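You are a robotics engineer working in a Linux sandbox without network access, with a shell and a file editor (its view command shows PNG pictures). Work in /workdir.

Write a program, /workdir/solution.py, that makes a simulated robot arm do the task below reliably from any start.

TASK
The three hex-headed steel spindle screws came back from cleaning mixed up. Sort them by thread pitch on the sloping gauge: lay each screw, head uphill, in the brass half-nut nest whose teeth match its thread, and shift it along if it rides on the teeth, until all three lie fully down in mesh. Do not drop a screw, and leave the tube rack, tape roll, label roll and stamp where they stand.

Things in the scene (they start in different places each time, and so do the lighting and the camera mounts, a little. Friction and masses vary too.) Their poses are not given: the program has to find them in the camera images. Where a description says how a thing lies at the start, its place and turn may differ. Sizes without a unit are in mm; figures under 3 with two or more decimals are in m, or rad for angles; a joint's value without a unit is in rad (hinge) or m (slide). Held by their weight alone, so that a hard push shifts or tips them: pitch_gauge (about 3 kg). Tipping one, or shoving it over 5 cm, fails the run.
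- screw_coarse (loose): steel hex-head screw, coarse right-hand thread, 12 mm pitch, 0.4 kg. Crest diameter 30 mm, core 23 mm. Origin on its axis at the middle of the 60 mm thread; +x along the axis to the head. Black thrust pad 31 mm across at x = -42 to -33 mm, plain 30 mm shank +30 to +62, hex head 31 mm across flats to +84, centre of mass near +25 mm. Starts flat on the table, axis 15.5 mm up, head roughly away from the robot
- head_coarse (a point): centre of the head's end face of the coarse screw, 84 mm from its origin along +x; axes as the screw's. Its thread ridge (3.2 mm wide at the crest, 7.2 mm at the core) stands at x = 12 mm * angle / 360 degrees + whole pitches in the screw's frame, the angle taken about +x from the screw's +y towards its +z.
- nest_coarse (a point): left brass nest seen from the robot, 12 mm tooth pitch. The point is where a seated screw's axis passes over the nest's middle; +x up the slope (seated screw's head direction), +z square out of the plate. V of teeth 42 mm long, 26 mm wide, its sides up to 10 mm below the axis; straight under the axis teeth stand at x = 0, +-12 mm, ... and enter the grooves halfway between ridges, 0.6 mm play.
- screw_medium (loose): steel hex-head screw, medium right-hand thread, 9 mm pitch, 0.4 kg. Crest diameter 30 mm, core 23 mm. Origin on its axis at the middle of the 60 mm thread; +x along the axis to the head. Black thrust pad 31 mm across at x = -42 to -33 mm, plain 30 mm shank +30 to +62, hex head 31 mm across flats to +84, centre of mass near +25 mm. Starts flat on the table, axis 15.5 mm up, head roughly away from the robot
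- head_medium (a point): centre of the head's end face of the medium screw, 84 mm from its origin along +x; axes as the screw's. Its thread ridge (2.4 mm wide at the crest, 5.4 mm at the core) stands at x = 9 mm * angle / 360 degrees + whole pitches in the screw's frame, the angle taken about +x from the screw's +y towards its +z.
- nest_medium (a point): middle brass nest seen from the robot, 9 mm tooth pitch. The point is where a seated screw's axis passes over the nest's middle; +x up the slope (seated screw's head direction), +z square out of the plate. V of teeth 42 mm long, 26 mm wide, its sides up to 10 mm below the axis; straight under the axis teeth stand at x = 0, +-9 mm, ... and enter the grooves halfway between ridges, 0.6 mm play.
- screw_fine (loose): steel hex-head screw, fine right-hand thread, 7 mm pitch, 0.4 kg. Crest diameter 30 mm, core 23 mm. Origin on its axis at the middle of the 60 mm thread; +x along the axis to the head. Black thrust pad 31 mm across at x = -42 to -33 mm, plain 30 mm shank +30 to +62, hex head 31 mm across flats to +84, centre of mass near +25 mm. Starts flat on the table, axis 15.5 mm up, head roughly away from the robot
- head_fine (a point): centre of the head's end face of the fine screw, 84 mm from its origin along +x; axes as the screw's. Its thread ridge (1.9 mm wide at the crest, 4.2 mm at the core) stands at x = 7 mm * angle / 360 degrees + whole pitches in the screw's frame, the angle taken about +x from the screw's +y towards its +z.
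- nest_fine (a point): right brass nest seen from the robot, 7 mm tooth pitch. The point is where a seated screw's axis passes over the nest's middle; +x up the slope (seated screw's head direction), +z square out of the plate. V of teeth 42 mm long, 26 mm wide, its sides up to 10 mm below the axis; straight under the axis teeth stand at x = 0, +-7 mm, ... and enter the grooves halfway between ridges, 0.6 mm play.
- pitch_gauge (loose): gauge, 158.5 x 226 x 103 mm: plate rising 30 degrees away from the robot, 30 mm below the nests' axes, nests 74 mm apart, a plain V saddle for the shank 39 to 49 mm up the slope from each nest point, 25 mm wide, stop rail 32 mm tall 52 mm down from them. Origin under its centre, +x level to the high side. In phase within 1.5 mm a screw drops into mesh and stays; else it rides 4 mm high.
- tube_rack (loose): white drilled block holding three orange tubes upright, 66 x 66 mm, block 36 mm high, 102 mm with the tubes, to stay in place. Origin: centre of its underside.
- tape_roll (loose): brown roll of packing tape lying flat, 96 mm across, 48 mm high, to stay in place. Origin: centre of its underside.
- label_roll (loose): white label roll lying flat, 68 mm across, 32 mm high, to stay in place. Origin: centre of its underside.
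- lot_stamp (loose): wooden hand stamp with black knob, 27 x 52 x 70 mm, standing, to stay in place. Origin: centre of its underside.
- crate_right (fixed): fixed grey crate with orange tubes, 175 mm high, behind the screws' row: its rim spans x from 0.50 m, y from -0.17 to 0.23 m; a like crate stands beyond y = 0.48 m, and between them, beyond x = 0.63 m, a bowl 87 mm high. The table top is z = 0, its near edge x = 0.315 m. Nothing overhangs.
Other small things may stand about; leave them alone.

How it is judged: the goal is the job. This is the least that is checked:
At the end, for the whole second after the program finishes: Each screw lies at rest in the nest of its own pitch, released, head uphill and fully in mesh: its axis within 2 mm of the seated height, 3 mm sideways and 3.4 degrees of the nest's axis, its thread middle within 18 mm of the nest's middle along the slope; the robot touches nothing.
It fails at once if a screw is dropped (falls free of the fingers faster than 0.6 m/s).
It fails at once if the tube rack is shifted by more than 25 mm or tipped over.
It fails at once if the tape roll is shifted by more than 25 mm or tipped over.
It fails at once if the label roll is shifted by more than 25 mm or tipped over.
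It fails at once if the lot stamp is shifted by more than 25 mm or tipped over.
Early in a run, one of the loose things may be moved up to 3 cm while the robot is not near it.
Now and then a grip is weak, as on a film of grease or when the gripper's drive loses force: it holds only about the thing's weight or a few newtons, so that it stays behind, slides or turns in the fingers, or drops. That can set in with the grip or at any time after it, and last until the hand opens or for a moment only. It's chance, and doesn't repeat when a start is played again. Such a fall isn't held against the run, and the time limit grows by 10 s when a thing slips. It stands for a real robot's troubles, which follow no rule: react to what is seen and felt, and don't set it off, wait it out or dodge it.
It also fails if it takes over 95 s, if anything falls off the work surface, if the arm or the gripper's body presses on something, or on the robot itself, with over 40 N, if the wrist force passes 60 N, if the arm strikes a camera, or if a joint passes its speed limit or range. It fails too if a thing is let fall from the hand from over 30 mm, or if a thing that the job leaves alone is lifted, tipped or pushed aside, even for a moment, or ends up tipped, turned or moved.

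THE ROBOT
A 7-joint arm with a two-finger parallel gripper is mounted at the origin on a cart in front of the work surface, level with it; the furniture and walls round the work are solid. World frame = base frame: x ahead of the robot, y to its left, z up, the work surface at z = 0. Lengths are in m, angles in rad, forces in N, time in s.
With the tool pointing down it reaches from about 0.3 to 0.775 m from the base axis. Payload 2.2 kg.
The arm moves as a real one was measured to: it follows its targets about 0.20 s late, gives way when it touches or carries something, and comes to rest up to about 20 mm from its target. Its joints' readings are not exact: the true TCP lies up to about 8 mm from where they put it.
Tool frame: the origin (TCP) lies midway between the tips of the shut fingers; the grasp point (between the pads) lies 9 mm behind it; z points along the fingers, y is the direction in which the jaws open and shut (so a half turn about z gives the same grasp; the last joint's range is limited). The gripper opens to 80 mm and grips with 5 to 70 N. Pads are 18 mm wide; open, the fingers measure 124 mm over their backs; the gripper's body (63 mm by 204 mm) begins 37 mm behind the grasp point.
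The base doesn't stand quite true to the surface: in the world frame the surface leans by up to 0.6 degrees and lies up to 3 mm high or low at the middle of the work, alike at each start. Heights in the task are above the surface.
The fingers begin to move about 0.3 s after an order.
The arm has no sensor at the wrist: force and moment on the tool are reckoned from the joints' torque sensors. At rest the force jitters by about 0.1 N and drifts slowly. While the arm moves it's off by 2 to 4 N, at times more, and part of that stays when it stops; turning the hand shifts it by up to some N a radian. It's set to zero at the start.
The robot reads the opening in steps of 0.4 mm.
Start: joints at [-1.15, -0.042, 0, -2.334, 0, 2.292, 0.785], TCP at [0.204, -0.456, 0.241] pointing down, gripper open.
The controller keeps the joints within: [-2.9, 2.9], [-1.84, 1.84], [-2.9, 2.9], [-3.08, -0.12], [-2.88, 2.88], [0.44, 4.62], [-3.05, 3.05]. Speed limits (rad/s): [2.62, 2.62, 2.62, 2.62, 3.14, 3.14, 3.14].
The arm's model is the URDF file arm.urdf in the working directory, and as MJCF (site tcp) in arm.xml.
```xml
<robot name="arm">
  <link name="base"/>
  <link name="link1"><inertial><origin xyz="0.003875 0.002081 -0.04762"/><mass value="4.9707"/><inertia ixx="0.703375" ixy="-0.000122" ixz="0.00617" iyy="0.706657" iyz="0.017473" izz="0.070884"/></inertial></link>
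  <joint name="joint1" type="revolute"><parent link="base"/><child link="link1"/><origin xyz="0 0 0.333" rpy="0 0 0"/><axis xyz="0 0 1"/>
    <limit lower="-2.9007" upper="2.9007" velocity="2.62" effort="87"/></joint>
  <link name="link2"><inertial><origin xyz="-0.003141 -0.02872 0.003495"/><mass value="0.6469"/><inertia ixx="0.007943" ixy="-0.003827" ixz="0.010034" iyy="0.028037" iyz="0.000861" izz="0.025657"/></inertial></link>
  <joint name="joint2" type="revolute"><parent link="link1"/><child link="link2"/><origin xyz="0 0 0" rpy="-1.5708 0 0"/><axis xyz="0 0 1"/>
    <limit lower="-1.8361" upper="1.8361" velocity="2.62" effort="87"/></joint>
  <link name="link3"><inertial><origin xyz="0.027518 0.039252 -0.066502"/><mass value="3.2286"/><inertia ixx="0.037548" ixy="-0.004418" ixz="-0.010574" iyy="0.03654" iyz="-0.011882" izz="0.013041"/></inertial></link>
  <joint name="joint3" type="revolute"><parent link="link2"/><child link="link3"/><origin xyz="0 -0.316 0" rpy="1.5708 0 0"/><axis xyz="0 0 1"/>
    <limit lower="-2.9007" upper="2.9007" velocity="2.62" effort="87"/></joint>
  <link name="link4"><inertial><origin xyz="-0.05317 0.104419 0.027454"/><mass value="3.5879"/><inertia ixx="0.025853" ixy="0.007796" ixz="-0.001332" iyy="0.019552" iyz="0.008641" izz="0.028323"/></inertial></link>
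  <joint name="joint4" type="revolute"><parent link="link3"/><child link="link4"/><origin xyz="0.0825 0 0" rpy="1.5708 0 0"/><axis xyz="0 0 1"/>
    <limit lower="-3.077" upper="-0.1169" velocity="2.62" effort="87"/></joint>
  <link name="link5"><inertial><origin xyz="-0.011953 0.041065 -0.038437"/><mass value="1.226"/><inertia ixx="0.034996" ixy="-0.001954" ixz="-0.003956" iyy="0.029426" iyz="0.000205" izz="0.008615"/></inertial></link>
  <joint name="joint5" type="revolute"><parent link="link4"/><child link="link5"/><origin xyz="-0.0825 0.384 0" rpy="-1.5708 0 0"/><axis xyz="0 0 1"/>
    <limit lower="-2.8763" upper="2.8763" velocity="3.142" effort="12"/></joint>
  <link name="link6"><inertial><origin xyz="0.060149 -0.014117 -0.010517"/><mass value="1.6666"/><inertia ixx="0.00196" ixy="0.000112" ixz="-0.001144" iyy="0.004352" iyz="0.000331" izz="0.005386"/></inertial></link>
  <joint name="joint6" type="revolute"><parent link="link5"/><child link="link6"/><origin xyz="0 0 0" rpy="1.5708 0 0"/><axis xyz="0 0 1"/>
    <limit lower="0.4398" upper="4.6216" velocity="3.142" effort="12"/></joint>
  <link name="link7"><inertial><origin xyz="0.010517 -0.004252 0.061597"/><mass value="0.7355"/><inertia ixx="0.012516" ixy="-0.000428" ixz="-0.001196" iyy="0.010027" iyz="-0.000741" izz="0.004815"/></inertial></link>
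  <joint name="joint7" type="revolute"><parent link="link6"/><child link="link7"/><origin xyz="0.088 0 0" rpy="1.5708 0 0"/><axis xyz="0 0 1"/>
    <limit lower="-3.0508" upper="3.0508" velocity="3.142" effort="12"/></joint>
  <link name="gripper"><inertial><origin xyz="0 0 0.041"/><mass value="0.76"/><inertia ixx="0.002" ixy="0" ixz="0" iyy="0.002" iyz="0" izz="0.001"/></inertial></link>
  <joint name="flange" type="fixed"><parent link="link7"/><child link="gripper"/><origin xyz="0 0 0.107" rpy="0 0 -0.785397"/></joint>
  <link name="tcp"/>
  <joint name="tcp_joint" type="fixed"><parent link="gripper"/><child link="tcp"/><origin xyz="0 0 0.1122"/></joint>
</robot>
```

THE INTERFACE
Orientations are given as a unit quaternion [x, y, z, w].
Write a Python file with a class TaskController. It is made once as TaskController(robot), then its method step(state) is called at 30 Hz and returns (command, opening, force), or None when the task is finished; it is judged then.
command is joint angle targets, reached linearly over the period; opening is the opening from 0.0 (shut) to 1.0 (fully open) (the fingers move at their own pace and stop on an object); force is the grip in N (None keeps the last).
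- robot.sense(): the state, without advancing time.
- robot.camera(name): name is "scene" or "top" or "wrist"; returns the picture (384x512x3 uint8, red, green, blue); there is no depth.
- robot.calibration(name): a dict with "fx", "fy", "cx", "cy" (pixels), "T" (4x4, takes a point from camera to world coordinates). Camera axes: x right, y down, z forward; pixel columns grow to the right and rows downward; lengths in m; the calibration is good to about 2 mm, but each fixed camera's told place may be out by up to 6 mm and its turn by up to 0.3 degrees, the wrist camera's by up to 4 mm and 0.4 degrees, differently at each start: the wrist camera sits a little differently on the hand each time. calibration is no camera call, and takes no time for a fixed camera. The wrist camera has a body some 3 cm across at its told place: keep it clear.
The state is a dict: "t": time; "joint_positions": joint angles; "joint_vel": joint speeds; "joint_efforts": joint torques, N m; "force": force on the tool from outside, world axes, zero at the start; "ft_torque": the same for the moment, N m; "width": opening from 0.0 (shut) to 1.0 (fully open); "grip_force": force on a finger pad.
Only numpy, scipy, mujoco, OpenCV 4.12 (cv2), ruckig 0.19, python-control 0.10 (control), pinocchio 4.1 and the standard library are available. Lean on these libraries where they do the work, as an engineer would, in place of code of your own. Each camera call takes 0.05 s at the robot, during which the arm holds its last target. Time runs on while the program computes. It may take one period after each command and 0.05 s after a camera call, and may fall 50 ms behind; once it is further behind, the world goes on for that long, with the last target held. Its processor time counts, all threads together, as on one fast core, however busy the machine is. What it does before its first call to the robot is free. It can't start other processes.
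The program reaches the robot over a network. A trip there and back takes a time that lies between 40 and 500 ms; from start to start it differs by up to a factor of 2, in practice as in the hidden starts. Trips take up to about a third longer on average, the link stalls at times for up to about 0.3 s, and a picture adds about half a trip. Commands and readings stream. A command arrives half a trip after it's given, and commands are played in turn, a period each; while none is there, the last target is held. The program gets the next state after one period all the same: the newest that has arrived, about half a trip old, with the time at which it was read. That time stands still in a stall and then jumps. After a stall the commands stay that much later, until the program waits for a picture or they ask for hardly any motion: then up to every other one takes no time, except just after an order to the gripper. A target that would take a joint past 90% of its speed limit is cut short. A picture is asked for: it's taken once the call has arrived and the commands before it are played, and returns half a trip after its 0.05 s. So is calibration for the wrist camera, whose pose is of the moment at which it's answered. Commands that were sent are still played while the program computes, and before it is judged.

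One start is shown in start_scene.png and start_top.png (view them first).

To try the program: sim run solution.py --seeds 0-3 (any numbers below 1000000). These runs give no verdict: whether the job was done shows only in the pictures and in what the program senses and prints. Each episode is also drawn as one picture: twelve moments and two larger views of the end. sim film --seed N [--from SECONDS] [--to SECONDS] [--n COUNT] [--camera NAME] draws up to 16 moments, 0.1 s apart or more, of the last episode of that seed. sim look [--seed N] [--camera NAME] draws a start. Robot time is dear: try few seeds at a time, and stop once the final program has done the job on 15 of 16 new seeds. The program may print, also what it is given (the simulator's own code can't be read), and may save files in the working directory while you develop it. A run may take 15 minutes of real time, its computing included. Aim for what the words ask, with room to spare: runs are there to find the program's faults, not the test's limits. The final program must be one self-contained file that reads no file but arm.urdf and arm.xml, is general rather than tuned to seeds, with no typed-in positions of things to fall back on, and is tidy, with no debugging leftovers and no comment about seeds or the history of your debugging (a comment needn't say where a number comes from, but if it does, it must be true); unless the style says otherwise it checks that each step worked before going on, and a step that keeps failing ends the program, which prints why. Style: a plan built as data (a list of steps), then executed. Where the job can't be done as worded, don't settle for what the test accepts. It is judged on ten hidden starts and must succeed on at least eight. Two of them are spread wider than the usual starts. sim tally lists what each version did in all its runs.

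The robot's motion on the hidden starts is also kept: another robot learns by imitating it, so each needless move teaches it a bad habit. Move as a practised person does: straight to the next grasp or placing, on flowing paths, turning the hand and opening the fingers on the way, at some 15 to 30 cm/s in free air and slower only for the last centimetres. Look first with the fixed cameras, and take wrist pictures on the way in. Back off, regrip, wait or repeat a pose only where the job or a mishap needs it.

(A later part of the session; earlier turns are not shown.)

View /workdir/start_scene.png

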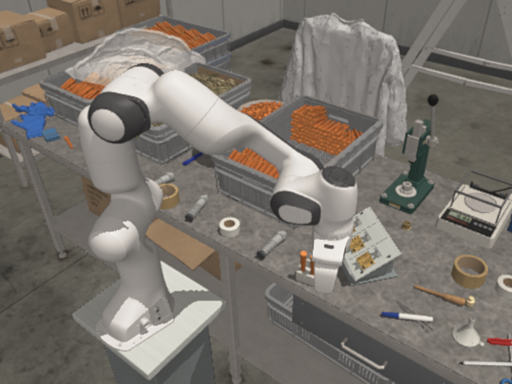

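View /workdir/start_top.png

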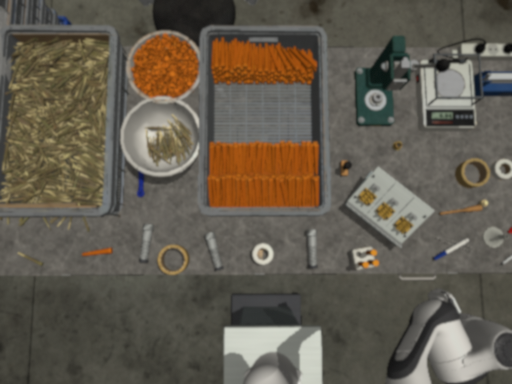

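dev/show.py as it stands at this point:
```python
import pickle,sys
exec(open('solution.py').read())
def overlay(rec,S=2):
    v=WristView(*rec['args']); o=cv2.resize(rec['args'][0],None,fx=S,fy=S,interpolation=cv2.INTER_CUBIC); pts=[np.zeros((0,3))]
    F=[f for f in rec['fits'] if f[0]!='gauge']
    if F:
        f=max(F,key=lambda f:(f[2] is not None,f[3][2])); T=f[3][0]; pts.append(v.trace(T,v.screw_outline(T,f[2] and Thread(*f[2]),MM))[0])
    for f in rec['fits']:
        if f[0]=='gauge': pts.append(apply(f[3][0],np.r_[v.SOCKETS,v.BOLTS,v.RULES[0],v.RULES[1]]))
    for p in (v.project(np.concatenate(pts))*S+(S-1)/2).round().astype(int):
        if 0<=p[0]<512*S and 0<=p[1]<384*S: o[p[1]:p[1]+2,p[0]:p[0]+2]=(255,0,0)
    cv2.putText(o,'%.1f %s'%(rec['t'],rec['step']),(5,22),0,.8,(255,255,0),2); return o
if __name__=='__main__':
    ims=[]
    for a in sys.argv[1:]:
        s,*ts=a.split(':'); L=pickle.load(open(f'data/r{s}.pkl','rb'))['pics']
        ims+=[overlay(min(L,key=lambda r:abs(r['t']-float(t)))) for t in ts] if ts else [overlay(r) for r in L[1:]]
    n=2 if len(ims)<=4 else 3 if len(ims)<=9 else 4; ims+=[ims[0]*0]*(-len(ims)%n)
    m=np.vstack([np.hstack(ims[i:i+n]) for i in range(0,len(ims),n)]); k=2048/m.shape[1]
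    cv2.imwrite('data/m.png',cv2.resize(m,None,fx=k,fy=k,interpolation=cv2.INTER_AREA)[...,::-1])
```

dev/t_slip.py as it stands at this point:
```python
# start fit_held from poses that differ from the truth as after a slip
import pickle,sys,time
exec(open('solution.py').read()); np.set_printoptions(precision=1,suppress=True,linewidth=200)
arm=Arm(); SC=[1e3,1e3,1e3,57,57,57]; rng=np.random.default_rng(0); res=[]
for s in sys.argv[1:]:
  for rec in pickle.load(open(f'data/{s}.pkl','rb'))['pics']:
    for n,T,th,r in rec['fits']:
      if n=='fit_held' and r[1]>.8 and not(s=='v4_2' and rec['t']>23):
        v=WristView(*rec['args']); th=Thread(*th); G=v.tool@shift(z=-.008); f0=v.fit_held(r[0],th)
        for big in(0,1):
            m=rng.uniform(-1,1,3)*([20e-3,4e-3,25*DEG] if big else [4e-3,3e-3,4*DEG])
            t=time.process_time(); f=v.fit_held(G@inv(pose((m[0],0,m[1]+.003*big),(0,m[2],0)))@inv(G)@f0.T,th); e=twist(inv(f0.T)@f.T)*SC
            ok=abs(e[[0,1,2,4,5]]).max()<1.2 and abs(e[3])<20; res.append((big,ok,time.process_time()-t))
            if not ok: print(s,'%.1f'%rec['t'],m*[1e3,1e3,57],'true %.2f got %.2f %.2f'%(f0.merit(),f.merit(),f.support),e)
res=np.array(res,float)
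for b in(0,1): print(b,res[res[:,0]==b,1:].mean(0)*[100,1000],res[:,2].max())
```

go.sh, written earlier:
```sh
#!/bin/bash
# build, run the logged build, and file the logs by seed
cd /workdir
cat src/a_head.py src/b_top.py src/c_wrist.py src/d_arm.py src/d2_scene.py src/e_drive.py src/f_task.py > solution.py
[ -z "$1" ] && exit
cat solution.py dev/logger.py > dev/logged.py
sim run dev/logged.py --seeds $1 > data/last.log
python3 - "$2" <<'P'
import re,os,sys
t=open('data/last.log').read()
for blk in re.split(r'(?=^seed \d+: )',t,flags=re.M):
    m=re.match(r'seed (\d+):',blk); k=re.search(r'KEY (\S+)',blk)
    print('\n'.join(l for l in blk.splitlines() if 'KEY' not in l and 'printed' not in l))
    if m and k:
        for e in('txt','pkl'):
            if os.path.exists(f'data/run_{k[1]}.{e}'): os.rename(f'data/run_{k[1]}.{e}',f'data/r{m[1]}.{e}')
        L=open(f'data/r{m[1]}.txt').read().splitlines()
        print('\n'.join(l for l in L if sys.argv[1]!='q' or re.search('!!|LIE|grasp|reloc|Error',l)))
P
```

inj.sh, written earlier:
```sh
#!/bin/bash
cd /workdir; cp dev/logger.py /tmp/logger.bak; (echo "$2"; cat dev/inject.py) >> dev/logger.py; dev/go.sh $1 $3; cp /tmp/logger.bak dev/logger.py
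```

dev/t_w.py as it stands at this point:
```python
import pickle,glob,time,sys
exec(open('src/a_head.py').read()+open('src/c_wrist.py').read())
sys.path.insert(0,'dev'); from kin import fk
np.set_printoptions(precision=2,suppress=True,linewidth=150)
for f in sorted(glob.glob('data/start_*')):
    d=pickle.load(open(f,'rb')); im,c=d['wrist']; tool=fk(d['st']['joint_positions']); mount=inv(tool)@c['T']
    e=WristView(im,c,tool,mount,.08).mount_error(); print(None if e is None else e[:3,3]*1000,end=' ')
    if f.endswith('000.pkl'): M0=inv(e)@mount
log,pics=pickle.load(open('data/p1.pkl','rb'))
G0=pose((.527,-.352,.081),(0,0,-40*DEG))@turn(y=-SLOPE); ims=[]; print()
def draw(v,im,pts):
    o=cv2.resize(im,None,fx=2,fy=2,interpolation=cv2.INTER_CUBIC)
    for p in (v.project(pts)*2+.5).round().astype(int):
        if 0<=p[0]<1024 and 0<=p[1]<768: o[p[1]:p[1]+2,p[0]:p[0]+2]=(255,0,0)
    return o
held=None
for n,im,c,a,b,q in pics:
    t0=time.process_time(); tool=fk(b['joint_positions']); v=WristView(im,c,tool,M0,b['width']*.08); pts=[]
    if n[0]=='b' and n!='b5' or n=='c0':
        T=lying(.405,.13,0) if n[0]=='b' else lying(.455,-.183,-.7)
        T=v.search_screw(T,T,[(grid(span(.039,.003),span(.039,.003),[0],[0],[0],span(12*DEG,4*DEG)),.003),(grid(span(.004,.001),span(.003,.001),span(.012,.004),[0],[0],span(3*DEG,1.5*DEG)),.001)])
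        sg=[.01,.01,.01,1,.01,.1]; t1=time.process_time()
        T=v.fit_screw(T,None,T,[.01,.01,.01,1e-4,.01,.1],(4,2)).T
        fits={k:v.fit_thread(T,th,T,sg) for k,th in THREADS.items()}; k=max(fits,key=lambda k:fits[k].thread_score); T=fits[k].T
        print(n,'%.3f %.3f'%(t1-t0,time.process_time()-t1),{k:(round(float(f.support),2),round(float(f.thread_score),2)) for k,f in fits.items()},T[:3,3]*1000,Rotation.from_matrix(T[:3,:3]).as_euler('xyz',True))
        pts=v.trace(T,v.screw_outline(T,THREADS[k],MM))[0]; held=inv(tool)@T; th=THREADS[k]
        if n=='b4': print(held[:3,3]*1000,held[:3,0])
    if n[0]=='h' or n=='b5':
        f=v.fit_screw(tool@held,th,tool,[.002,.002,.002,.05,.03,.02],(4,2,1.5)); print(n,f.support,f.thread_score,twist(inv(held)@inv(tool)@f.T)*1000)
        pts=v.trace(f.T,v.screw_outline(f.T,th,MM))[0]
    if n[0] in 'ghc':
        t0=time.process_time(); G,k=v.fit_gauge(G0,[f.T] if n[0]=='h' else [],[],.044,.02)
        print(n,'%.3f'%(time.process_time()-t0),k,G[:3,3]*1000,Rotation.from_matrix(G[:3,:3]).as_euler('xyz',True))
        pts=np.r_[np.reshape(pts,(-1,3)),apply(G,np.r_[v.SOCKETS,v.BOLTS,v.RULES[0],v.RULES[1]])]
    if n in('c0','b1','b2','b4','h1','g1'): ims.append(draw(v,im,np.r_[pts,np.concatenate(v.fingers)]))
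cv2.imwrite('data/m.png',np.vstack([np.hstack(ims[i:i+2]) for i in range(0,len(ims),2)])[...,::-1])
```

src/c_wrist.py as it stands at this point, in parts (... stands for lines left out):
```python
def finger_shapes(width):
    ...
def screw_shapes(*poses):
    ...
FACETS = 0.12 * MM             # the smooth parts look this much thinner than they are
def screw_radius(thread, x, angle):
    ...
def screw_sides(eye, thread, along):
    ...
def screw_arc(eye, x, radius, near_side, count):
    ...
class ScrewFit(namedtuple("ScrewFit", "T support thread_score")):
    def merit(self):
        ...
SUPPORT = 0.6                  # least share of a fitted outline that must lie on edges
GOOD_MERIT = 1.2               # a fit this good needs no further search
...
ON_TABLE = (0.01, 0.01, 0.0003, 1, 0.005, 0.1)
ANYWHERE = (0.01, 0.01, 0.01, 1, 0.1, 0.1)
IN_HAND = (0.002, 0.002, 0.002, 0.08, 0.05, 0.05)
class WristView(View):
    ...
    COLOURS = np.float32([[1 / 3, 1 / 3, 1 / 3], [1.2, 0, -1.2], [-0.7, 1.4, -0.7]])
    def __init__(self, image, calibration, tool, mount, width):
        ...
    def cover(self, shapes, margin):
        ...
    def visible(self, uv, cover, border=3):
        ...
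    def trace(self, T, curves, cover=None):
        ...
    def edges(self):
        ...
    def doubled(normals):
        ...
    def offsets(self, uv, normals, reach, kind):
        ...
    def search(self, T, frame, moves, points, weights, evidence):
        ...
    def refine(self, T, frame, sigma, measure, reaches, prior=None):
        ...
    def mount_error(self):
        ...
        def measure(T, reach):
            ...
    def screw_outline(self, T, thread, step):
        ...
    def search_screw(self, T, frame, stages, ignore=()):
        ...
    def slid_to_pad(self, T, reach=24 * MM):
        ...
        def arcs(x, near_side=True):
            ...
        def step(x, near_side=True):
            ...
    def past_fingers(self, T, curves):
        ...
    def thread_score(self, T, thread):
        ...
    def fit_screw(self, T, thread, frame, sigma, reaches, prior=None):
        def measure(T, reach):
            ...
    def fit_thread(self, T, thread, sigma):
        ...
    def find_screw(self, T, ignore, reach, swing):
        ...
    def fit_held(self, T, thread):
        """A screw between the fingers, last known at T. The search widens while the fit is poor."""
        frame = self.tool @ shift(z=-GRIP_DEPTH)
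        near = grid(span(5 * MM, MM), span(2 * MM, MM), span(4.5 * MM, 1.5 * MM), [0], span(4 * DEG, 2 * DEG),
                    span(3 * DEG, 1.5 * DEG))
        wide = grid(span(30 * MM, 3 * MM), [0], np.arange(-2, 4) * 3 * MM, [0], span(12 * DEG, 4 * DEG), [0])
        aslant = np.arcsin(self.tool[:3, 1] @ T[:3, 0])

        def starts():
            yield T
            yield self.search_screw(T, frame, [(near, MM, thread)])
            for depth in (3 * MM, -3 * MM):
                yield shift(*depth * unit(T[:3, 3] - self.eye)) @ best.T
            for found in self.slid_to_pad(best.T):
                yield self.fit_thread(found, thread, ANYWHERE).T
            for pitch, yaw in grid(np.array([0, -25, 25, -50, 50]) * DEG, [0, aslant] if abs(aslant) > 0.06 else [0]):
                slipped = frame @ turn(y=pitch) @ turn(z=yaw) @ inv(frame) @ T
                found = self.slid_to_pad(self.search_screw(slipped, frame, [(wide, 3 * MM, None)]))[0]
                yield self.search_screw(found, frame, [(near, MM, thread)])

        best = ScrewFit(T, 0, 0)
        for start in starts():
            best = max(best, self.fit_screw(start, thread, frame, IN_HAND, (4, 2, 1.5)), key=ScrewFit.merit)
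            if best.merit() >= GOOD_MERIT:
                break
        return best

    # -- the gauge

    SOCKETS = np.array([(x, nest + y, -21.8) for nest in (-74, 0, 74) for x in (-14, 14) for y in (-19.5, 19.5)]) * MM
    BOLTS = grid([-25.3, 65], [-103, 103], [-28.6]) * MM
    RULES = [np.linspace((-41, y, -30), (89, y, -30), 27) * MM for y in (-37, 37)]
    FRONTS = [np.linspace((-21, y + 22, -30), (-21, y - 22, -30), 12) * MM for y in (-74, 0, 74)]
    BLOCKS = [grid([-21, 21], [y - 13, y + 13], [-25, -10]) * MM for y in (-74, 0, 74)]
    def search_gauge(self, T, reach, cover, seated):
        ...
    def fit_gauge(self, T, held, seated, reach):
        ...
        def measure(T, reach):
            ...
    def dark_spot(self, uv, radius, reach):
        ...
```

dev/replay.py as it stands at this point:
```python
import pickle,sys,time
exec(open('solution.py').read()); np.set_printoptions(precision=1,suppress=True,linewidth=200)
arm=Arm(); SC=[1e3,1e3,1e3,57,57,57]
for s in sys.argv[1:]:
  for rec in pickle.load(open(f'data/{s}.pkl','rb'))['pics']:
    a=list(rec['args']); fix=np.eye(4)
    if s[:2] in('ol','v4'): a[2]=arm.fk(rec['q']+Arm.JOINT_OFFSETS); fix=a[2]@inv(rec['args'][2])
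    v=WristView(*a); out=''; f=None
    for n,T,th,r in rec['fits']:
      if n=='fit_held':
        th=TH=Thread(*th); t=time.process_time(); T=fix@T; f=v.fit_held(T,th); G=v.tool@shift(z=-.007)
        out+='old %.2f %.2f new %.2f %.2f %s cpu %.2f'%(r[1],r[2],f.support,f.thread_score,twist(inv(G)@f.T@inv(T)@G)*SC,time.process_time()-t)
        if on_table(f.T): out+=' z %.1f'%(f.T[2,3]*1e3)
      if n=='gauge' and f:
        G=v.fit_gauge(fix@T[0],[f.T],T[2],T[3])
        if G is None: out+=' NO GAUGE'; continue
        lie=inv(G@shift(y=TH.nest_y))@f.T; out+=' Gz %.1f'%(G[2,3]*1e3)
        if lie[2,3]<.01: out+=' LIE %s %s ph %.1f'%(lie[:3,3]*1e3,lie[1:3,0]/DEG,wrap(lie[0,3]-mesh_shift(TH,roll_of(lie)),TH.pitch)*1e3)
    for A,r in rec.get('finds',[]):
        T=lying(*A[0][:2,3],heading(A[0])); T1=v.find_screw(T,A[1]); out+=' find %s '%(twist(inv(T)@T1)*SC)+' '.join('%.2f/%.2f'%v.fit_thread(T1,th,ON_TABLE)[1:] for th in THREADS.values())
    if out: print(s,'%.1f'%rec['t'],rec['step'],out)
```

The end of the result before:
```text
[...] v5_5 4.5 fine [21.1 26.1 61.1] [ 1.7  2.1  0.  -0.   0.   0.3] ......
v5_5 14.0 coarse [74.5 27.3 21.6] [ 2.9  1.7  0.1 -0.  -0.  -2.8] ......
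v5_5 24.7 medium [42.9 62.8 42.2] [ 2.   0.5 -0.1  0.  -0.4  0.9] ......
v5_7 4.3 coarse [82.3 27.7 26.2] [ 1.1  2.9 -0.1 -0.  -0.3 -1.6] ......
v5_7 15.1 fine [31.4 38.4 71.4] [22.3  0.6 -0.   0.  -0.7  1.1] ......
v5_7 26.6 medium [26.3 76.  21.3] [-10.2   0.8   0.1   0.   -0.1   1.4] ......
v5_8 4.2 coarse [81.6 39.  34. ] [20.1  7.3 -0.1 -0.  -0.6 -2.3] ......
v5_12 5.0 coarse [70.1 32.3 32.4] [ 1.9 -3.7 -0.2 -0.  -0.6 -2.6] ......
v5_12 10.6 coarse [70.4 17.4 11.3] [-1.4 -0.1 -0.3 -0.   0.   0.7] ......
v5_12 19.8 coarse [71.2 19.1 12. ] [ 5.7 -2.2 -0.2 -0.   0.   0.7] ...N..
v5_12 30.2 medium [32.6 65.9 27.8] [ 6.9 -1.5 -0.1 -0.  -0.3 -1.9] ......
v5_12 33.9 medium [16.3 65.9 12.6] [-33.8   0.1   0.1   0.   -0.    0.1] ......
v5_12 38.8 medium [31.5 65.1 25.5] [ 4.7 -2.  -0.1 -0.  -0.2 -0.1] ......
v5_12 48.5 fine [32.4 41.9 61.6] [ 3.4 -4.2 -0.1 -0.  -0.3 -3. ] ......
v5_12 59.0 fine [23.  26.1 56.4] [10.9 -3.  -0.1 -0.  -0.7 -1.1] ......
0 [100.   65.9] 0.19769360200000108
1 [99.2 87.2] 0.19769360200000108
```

```bash
cd /workdir && dev/inj.sh 8 "PHASE={1:.5,2:.5}; WEAK={}"
```

```text

seed 8: ran (36.95 s, 1.65 s of it while the program computed)
  peaks (forces smoothed over 0.04 s; joint_speed as a share of its limit): {'wrist_N': 6.1, 'joint_speed': 0.51}
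seed 8 drawn, picture: /workdir/pics/film_37_8.png
1 run
  0.0 survey w 79.8 F 0 
  0.2 approach w 79.8 F 0 
  3.8 identify w 50.1 F 0 
     find d [20.   7.3 -0.  -0.  -0.4 -2.2] cpu 0.02
     fit_thread 12 sup 0.96 thr 0.82 roll -3 cpu 0.01
     fit_thread 9 sup 0.77 thr 0.39 roll 164 cpu 0.01
     fit_thread 7 sup 0.75 thr 0.34 roll 58 cpu 0.01
  4.2 make_room w 50.1 F 0 
     reloc None cpu 0.14
  4.2 grasp w 50.1 F 0 ((72, 18, 9, 0), 'coarse', array([420.1, 119.3]))
  6.5 check_grip w 34.3 F 68 
     fit_held 12 sup 0.95 thr 0.82 d [ 0.1  0.5 -0.3  2.3  0.8 -1.7] cpu 0.01
  6.7 carry w 33.9 F 68 
  9.5 seat w 33.9 F 68 
     fit_held 12 sup 0.94 thr 0.70 d [-0.1 -0.4 -0.7 -2.2 -4.7  1. ] cpu 0.06
     gauge [ 2.3  1.6 -1.5  0.1  0.1  0.1] cpu 0.02
 11.0 release w 33.9 F 68 
     LIE felt coarse True [-3.2 -0.8 -1.1] ang [-0.  -0.1] phase err -0.6
     fit_held 12 sup 0.95 thr 0.81 d [-0.1  0.4  0.2 -1.5 -0.4  0.3] cpu 0.01
     gauge [-0.2  0.1 -0.1 -0.2 -0.  -0.2] cpu 0.01
     LIE seen coarse True [-3.1  0.3 -1.1] ang [0.2 0. ] phase err -0.6
 11.7 approach w 49.7 F 0 
 15.4 identify w 50.1 F 0 
     find d [ 1.7  2.  -0.1 -0.  -0.2 -4.9] cpu 0.02
     fit_thread 9 sup 0.77 thr 0.41 roll 115 cpu 0.01
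     fit_thread 7 sup 0.87 thr 0.79 roll -1 cpu 0.00
 15.6 make_room w 50.1 F 0 
 15.6 grasp w 50.1 F 0 ((17, 18, 0, 0), 'fine', array([484.8, 423.9]))
 17.4 check_grip w 27.8 F 68 
     fit_held 7 sup 0.78 thr 0.84 d [-1.3  0.2 -1.2  0.6 -0.9  0.5] cpu 0.01
 17.6 carry w 27.8 F 68 
 22.5 seat w 27.8 F 68 
     fit_held 7 sup 0.80 thr 0.80 d [ 0.1 -0.2 -0.4 -0.3  0.1  0.5] cpu 0.01
     gauge [ 0.8 -0.3 -0.2  0.1  0.   0.2] cpu 0.02
     LIE felt fine False [ 2.7 -0.3  3. ] ang [-0.   0.4] phase err -2.6
     fit_held 7 sup 0.82 thr 0.81 d [-0.  -0.2 -0.3 -1.1  0.2  0.6] cpu 0.01
     gauge [-0.3 -0.  -0.3  0.1 -0.   0. ] cpu 0.01
     LIE seen fine False [ 2.9 -0.4  3.7] ang [-0.3  0.1] phase err -2.4
     LIE felt fine False [ 2.4 -0.4  3.6] ang [-0.   0.2] phase err -2.9
     fit_held 7 sup 0.83 thr 0.84 d [ 0.   0.1 -0.  -1.1  0.1  0.4] cpu 0.01
     gauge [ 0.1  0.  -0.1  0.  -0.  -0. ] cpu 0.01
     LIE seen fine False [ 2.3 -0.4  3.7] ang [0. 0.] phase err -3.0
 25.7 release w 27.8 F 68 
     LIE felt fine True [ 0.1 -0.6  0.2] ang [-0.   0.1] phase err 1.8
     fit_held 7 sup 0.78 thr 0.87 d [ 0.5  0.1  0.1 -0.2  0.1  0.1] cpu 0.01
     gauge [-0.3  0.   0.  -0.1  0.  -0.1] cpu 0.01
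     LIE seen fine True [ 0.2 -0.  -0.9] ang [ 0.1 -0. ] phase err 1.9
 26.6 approach w 50.1 F 0 
 28.8 identify w 50.1 F 0 
     find d [ 2.8  5.8 -0.   0.  -0.2  1.1] cpu 0.02
     fit_thread 9 sup 0.89 thr 0.78 roll -4 cpu 0.01
 29.0 make_room w 50.1 F 0 
 29.0 grasp w 50.1 F 0 ((27, 0, 0, 0), 'medium', array([ 390.2, -135.9]))
 30.5 check_grip w 28.5 F 68 
     fit_held 9 sup 0.90 thr 0.82 d [ 0.1  0.3 -0.5  1.7 -0.3 -0.1] cpu 0.01
 30.7 carry w 28.5 F 68 
 33.0 seat w 28.5 F 68 
     fit_held 9 sup 0.89 thr 0.89 d [ 0.1  0.  -0.1  0.3 -0.1 -0.1] cpu 0.01
     gauge [ 0.6  0.9  0.3 -0.1 -0.   0. ] cpu 0.02
 34.0 release w 28.5 F 68 
     LIE felt medium True [ 1.4 -0.  -0. ] ang [ 0.  -0.1] phase err 3.8
     fit_held 9 sup 0.97 thr 0.92 d [ 4.8 -0.8  1.   0.9 -0.3  0.1] cpu 0.07
     gauge [-0.2  0.  -0.4 -0.  -0.  -0.1] cpu 0.01
     LIE seen medium True [-2.9 -0.1 -1.6] ang [0.1 0.2] phase err -0.5
 34.8 withdraw w 49.7 F 0 
!! All three screws lie in mesh.
```

```bash
cd /workdir && cp data/r8.pkl data/v6_8.pkl; python3 dev/show.py 8:17.6:26.6:9.7:11.7
```

View /workdir/data/m.png

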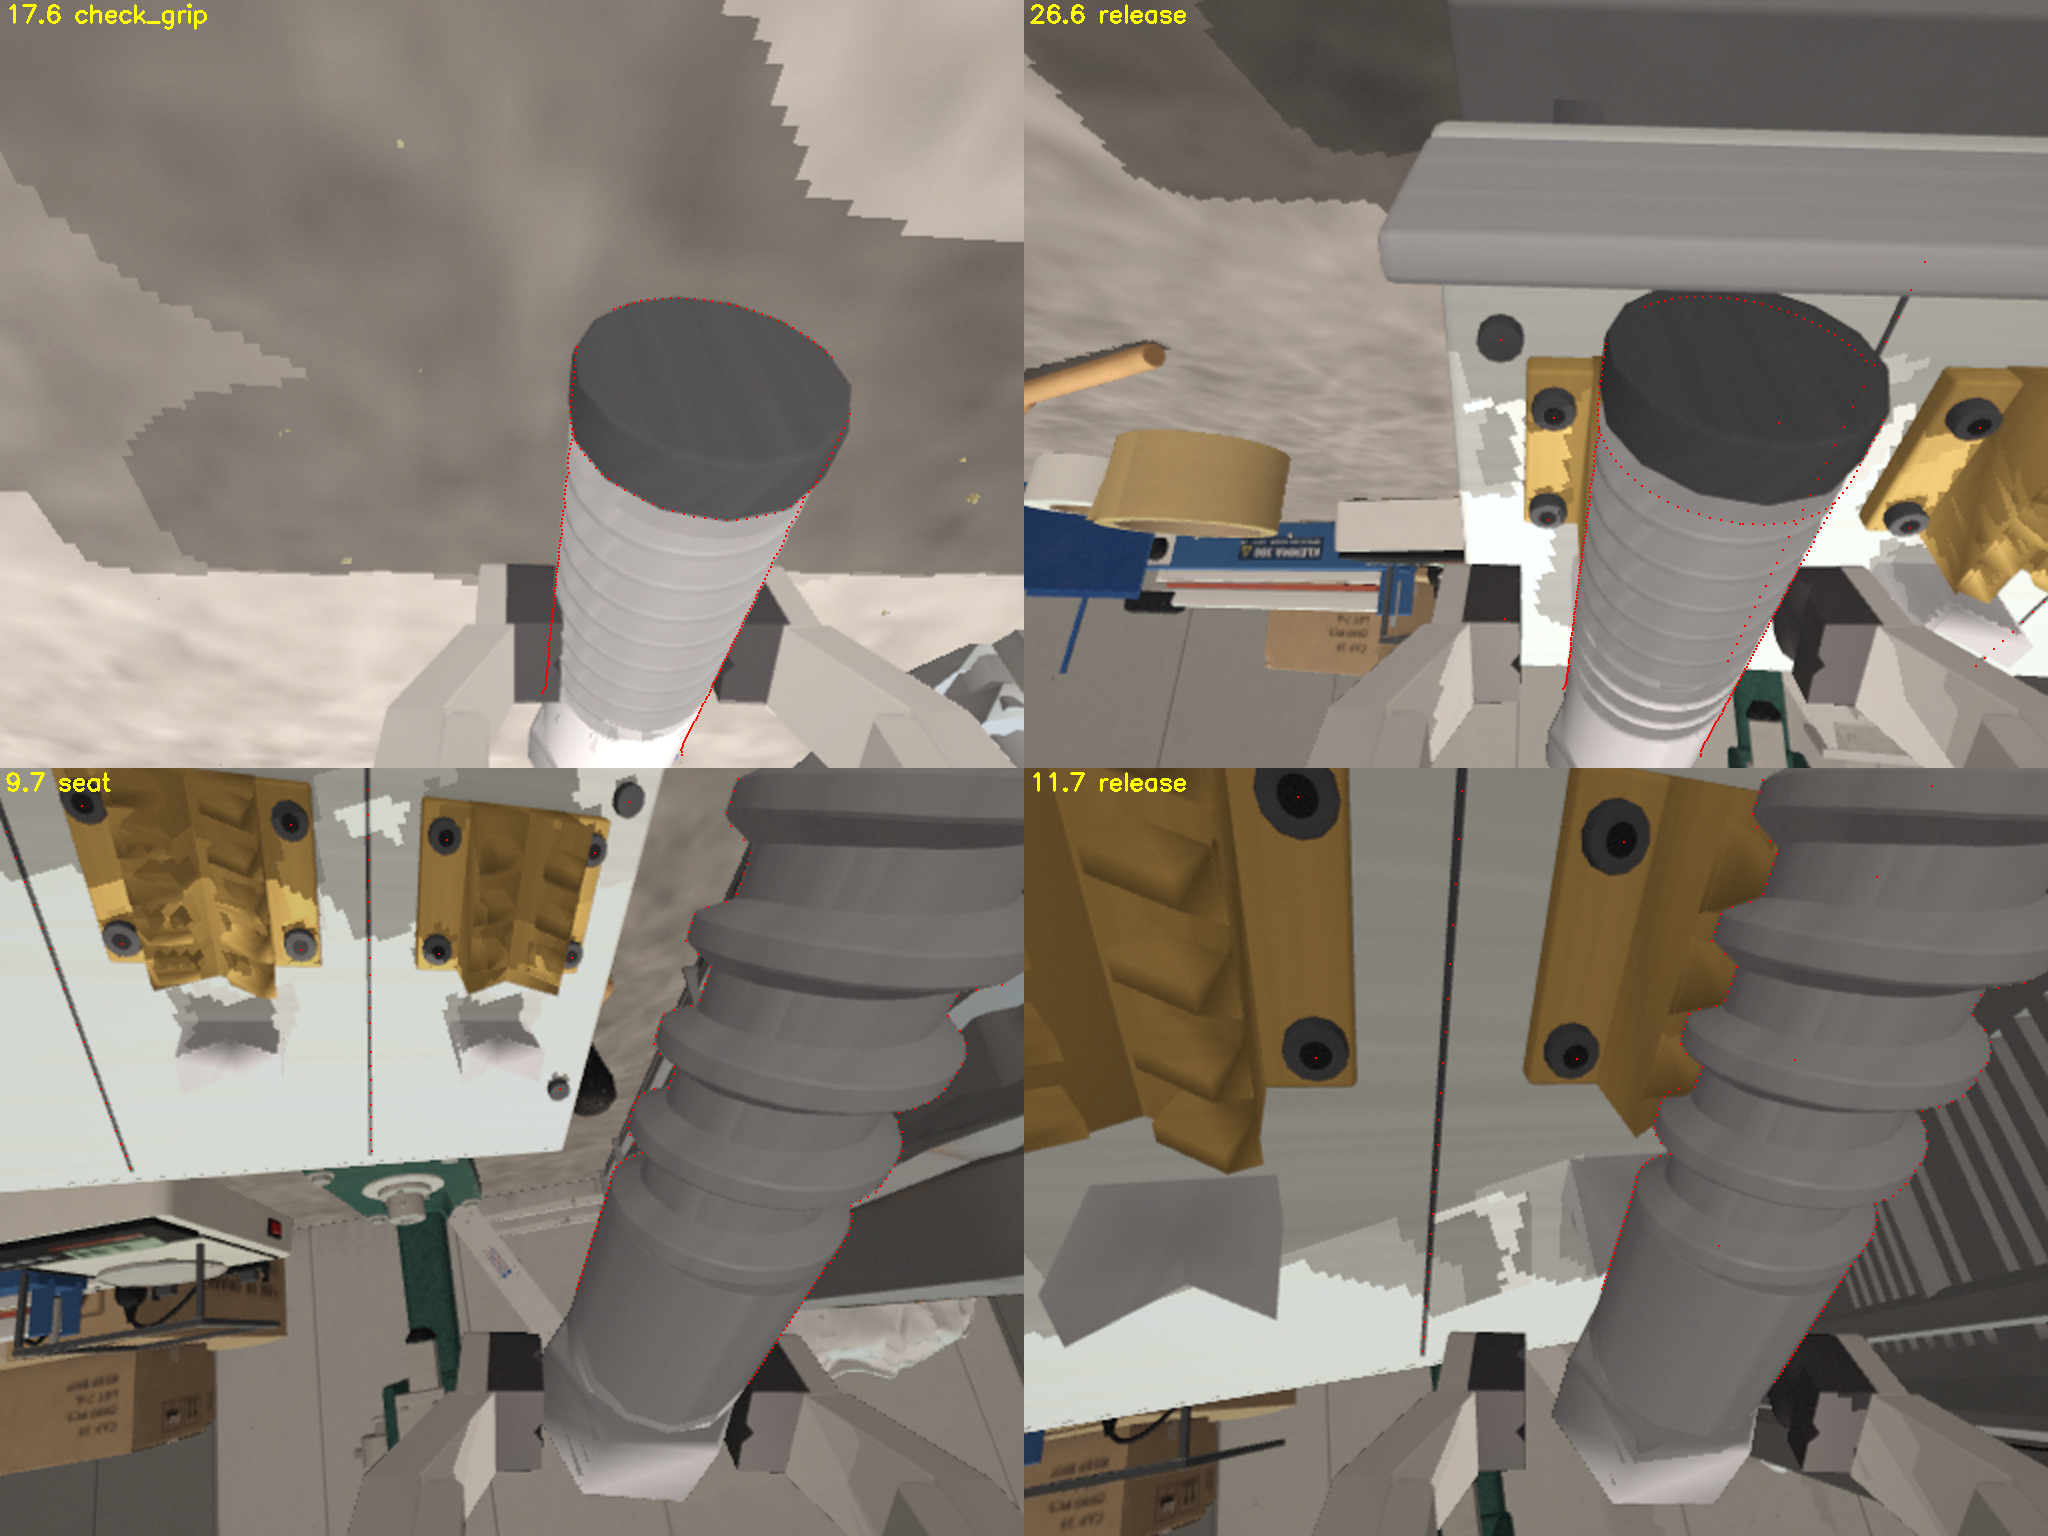

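```bash
cd /workdir && python3 - <<'E'
exec(open('dev/ed.py').read())
e=Ed('c_wrist.py')
e.rep('''            yield T
            yield self.search_screw(T, frame, [(near, MM, thread)])
''','''            yield self.search_screw(T, frame, [(near, MM, thread)])
''').rep('''        best = ScrewFit(T, 0, 0)
        for start in starts():
            best = max(best, self.fit_screw(start, thread, frame, IN_HAND, (4, 2, 1.5)), key=ScrewFit.merit)
''','''        def fit(start):
            return self.fit_screw(start, thread, frame, IN_HAND, (4, 2, 1.5))

        best = fit(T)
        for start in starts():
            best = max(best, fit(start), key=ScrewFit.merit)
''').rep("near = grid(span(5 * MM, MM), span(2 * MM, MM), span(4.5 * MM, 1.5 * MM), [0], span(4 * DEG, 2 * DEG),\n                    span(3 * DEG, 1.5 * DEG))","near = grid(span(5 * MM, MM), span(2 * MM, MM), span(3 * MM, 1.5 * MM), [0], span(4 * DEG, 2 * DEG),\n                    span(2 * DEG, 2 * DEG))")
e.save()
E
dev/go.sh; OMP_NUM_THREADS=1 python3 dev/t_slip.py v5_2 v5_5 v5_7 v5_12 v6_8 | tail -12;  OMP_NUM_THREADS=1 python3 dev/replay.py v6_8 2>&1| grep release; sed -i "s/for A,r in rec.get('finds',\[\]):/for A,r in []:/" dev/replay.py; OMP_NUM_THREADS=1 python3 dev/replay.py v6_8 2>&1| grep release; dev/inj.sh 13 "PHASE={}; WEAK={(0,'seat'):(0.0,0),(1,'carry'):(2.0,0),(2,'check_grip'):(-1,5)}"
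```

```text
v5_2 16.1 [-15.    1.4   7.3] true 1.30 got 1.29 0.87 [  0.1   0.   -0.2 -39.6   0.1   0. ]
v5_2 20.5 [19.2  1.5  7.5] true 1.33 got 1.31 0.90 [ -0.   -0.   -0.  -49.6   0.   -0. ]
v5_5 32.9 [ 1.6 -0.5 21.4] true 1.29 got 1.18 0.82 [-1.2  0.   0.3  1.3  1.3 -0.1]
v5_12 26.2 [  6.8   1.7 -16.6] true 1.29 got 1.01 0.67 [ 0.3  0.   1.1  0.4 -3.4 -0.1]
v5_12 50.7 [ 9.  -3.3 -5.2] true 1.20 got 1.05 0.72 [-0.3  0.5 -0.9 97.6  4.2 -1.3]
v6_8 6.7 [12.3 -0.1 24.3] true 1.34 got 1.22 0.82 [12.   0.  -0.   0.3 -0.  -0. ]
v6_8 11.7 [13.4 -0.9 -8.7] true 1.35 got 1.20 0.81 [12.   0.  -0.   1.9  0.1  0.1]
0 [100.  23.] 0.2736627010000001
1 [85.4 77.5] 0.2736627010000001
v6_8 11.7 release old 0.95 0.81 new 0.96 0.81 [-0.1  0.4  0.2 -2.1 -0.5  0.5] cpu 0.02 Gz 82.7 LIE [-3.1  0.3 -1.1] [0.2 0. ] ph -0.6
v6_8 26.6 release old 0.78 0.87 new 0.80 0.91 [ 2.2  0.1 -0.5  0.4 -0.8  0.5] cpu 0.03 Gz 82.4 LIE [-1.6  0.1 -1.1] [-0.5  1. ] ph 0.1
v6_8 34.8 release old 0.97 0.92 new 0.97 0.92 [ 4.8 -0.8  1.   0.9 -0.3  0.1] cpu 0.03 Gz 82.5 LIE [-2.9 -0.1 -1.6] [0.1 0.2] ph -0.5

seed 13: ran (51.03 s, 3.32 s of it while the program computed)
  peaks (forces smoothed over 0.04 s; joint_speed as a share of its limit): {'wrist_N': 8.13, 'joint_speed': 0.44}
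seed 13 drawn, picture: /workdir/pics/film_38_13.png
1 run
  0.0 survey w 79.8 F 0 
  0.2 approach w 79.8 F 0 
  4.7 identify w 50.1 F 0 
     find d [-0.3 -4.1  0.1 -0.  -0.  -0.2] cpu 0.02
     fit_thread 12 sup 0.97 thr 0.85 roll -6 cpu 0.01
     fit_thread 9 sup 0.73 thr 0.28 roll 159 cpu 0.01
     fit_thread 7 sup 0.73 thr 0.27 roll -160 cpu 0.01
  4.9 make_room w 50.1 F 0 
  4.9 grasp w 50.1 F 0 ((39, -12, 0, 0), 'coarse', array([508.3, 374.5]))
  6.6 check_grip w 28.9 F 68 
     fit_held 12 sup 0.83 thr 0.92 d [ 0.1  0.2 -0.4 -3.8 -0.5 -0.8] cpu 0.03
  7.0 carry w 28.9 F 68 
 11.3 seat w 28.9 F 68 
   INJECT 11.3583 (0, 'seat')
     fit_thread 12 sup 0.78 thr 0.79 roll 30 cpu 0.01
     fit_held 12 sup 0.80 thr 0.79 d [-0.   0.2  0.2 -4.8  0.4 -1.3] cpu 0.18
     gauge [-0.1 -2.2 -0.4  0.3  0.   0.2] cpu 0.02
     LIE felt coarse False [ 4.8 -1.   5. ] ang [-0.2  0.7] phase err -4.8
     fit_thread 12 sup 0.70 thr 0.79 roll 13 cpu 0.01
     fit_held 12 sup 0.69 thr 0.79 d [ 6.6 -0.3  8.2  4.4  1.2  0.1] cpu 0.16
     gauge [-0.2  0.3 -0.1 -0.1  0.  -0.1] cpu 0.00
     LIE seen coarse True [-3.2 -0.5 -0.7] ang [ 1.  -0.2] phase err -0.7
 13.1 release w 28.5 F 68 
     LIE felt coarse True [-3.2 -1.1 -1.1] ang [ 1.  -0.2] phase err -0.7
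     fit_thread 12 sup 0.80 thr 0.81 roll -8 cpu 0.01
     fit_held 12 sup 0.81 thr 0.82 d [ 0.8  2.3 -0.1 23.5 -0.8  5.9] cpu 0.05
     gauge [ 0.2 -0.1 -0.   0.  -0.   0. ] cpu 0.01
     LIE seen coarse True [-4.1 -0.2 -0.7] ang [-0.3  0. ] phase err -0.7
 14.0 approach w 49.7 F 0 
 17.3 identify w 50.1 F 0 
     find d [-15.1   2.8   0.   -0.   -0.1  -1.6] cpu 0.01
     fit_thread 9 sup 0.98 thr 0.87 roll -5 cpu 0.01
     fit_thread 7 sup 0.79 thr 0.38 roll -114 cpu 0.01
 17.5 make_room w 50.1 F 0 
 17.5 grasp w 50.1 F 0 ((27, 0, 0, 6), 'medium', array([386.9, 167.6]))
 19.2 check_grip w 28.5 F 68 
     fit_held 9 sup 0.96 thr 0.93 d [ 0.2  0.2 -0.5 -0.2 -0.  -0.2] cpu 0.02
 19.4 carry w 28.5 F 68 
   INJECT 21.2917 (1, 'carry')
!! 22.2 s, step carry: screw slipped
 22.2 check_hold w 44.0 F 0 
!! 22.6 s, step check_hold: screw fell
 22.6 let_go w 11.2 F 0 
 22.6 find_screw w 11.2 F 0 
     gauge [-0.3 -0.5  1.4 -0.2 -0.  -0.2] cpu 0.01
     find d [  0.1  49.1 -14.7  -0.    3.3   0.9] cpu 0.08
     fit_thread 9 sup 0.46 thr 0.18 roll -150 cpu 0.01
     fit_thread 7 sup 0.43 thr 0.12 roll 49 cpu 0.01
     find d [-104.5  -96.8    6.     0.    -0.2   25.2] cpu 0.04
     fit_thread 9 sup 0.09 thr 0.08 roll -103 cpu 0.01
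     fit_thread 7 sup 0.12 thr 0.07 roll -141 cpu 0.01
     find d [ -38.1 -110.6    0.2   -0.7    5.2   11.4] cpu 0.04
     fit_thread 9 sup 0.29 thr 0.08 roll 73 cpu 0.01
     fit_thread 7 sup 0.22 thr 0.04 roll -68 cpu 0.01
     find d [-70.2 -41.4  10.5   0.    9.2  -2.9] cpu 0.03
     fit_thread 9 sup 0.42 thr 0.08 roll 138 cpu 0.01
     fit_thread 7 sup 0.41 thr 0.06 roll -151 cpu 0.01
     find d [-133.   106.3  -16.     1.2   -6.7   24.5] cpu 0.03
     fit_thread 9 sup 0.49 thr 0.26 roll -5 cpu 0.01
     fit_thread 7 sup 0.45 thr 0.26 roll 131 cpu 0.00
     find d [-54.7 108.7   1.    0.8  11.3  -5.5] cpu 0.04
     fit_thread 9 sup 0.31 thr 0.09 roll -35 cpu 0.01
     fit_thread 7 sup 0.32 thr 0.08 roll -24 cpu 0.01
!! 28.1 s, step find_screw: screw not seen
 28.1 find_screw w 50.1 F 0 
     gauge [-0.1 -0.1  0.  -0.1  0.  -0.1] cpu 0.02
     find d [ -0.3  49.1 -14.5   0.    3.9   1.2] cpu 0.09
     fit_thread 9 sup 0.45 thr 0.11 roll -29 cpu 0.01
     fit_thread 7 sup 0.46 thr 0.12 roll 48 cpu 0.01
     find d [-108.5  -85.1    4.    -1.2   10.9   13. ] cpu 0.05
     fit_thread 9 sup 0.12 thr 0.04 roll 41 cpu 0.01
     fit_thread 7 sup 0.12 thr 0.04 roll 26 cpu 0.01
     find d [ -43.  -114.5  -11.5   -0.5    4.7   17.8] cpu 0.05
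     fit_thread 9 sup 0.18 thr 0.06 roll -144 cpu 0.01
     fit_thread 7 sup 0.21 thr 0.07 roll -60 cpu 0.01
     find d [-77.2 -44.9  -0.1   0.   10.4  -3. ] cpu 0.04
     fit_thread 9 sup 0.46 thr 0.09 roll 32 cpu 0.01
     fit_thread 7 sup 0.46 thr 0.06 roll -50 cpu 0.01
     find d [-138.8   98.1  -14.7    2.4  -12.5   15.9] cpu 0.04
     fit_thread 9 sup 0.52 thr 0.32 roll -51 cpu 0.01
     fit_thread 7 sup 0.48 thr 0.35 roll -79 cpu 0.01
     find d [-55.1 111.3  -2.2   0.8  11.3  -6.1] cpu 0.04
     fit_thread 9 sup 0.32 thr 0.11 roll -82 cpu 0.01
     fit_thread 7 sup 0.29 thr 0.06 roll 34 cpu 0.01
!! 35.2 s, step find_screw: screw not seen
 35.2 find_screw w 50.1 F 0 
     gauge [ 0.   0.   0.1  0.  -0.   0.1] cpu 0.02
     find d [ -0.   49.1 -14.6  -0.    3.5   1. ] cpu 0.08
     fit_thread 9 sup 0.45 thr 0.12 roll -29 cpu 0.01
     fit_thread 7 sup 0.45 thr 0.10 roll 51 cpu 0.01
     find d [-112.1  -98.    -0.3   -0.    11.1    3.6] cpu 0.05
     fit_thread 9 sup 0.11 thr 0.11 roll -99 cpu 0.01
     fit_thread 7 sup 0.12 thr 0.12 roll 123 cpu 0.01
     find d [ -37.9 -109.4    1.6   -0.1    3.5   11.9] cpu 0.05
     fit_thread 9 sup 0.23 thr 0.05 roll 62 cpu 0.01
     fit_thread 7 sup 0.25 thr 0.03 roll 129 cpu 0.01
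     find d [-83.8 -47.9 -10.6  -0.    7.8  -2.3] cpu 0.07
     fit_thread 9 sup 0.45 thr 0.05 roll 112 cpu 0.01
     fit_thread 7 sup 0.47 thr 0.04 roll -8 cpu 0.01
     find d [-137.4   98.2  -14.1    2.3  -12.1   15.8] cpu 0.06
     fit_thread 9 sup 0.50 thr 0.33 roll -14 cpu 0.01
     fit_thread 7 sup 0.48 thr 0.35 roll 37 cpu 0.01
     find d [-52.1 105.5   5.5  -0.1   1.5 -10.5] cpu 0.05
     fit_thread 9 sup 0.37 thr 0.13 roll 8 cpu 0.01
     fit_thread 7 sup 0.34 thr 0.08 roll -173 cpu 0.01
!! 42.5 s, step find_screw: screw not seen
 42.5 find_screw w 50.1 F 0 
     gauge [-0.1 -0.  -0.2 -0.  -0.  -0. ] cpu 0.01
     find d [ -0.4  49.1 -14.7  -0.    3.7   1.1] cpu 0.08
     fit_thread 9 sup 0.46 thr 0.13 roll -154 cpu 0.01
     fit_thread 7 sup 0.46 thr 0.14 roll 47 cpu 0.01
     find d [-110.   -83.9    0.1   -1.5   12.6   18.1] cpu 0.05
     fit_thread 9 sup 0.15 thr 0.02 roll -147 cpu 0.01
     fit_thread 7 sup 0.16 thr 0.02 roll 16 cpu 0.01
     find d [ -37.4 -108.7    3.5   -0.5    3.7   12.1] cpu 0.04
     fit_thread 9 sup 0.26 thr 0.04 roll 91 cpu 0.01
     fit_thread 7 sup 0.27 thr 0.06 roll -86 cpu 0.01
     find d [-80.3 -48.5 -12.3   0.    5.8  -1.7] cpu 0.04
     fit_thread 9 sup 0.49 thr 0.09 roll -82 cpu 0.01
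     fit_thread 7 sup 0.48 thr 0.02 roll 54 cpu 0.01
     find d [-137.6  100.   -16.3    2.4  -12.4   15.9] cpu 0.04
     fit_thread 9 sup 0.48 thr 0.36 roll 71 cpu 0.01
     fit_thread 7 sup 0.46 thr 0.35 roll 147 cpu 0.01
     find d [-55.1 111.8  -2.8   0.7  10.9  -6.4] cpu 0.04
     fit_thread 9 sup 0.34 thr 0.11 roll -30 cpu 0.01
     fit_thread 7 sup 0.33 thr 0.06 roll 28 cpu 0.01
!! 49.5 s, step find_screw: screw not seen
!! Giving up at step find_screw: screw not seen.
```

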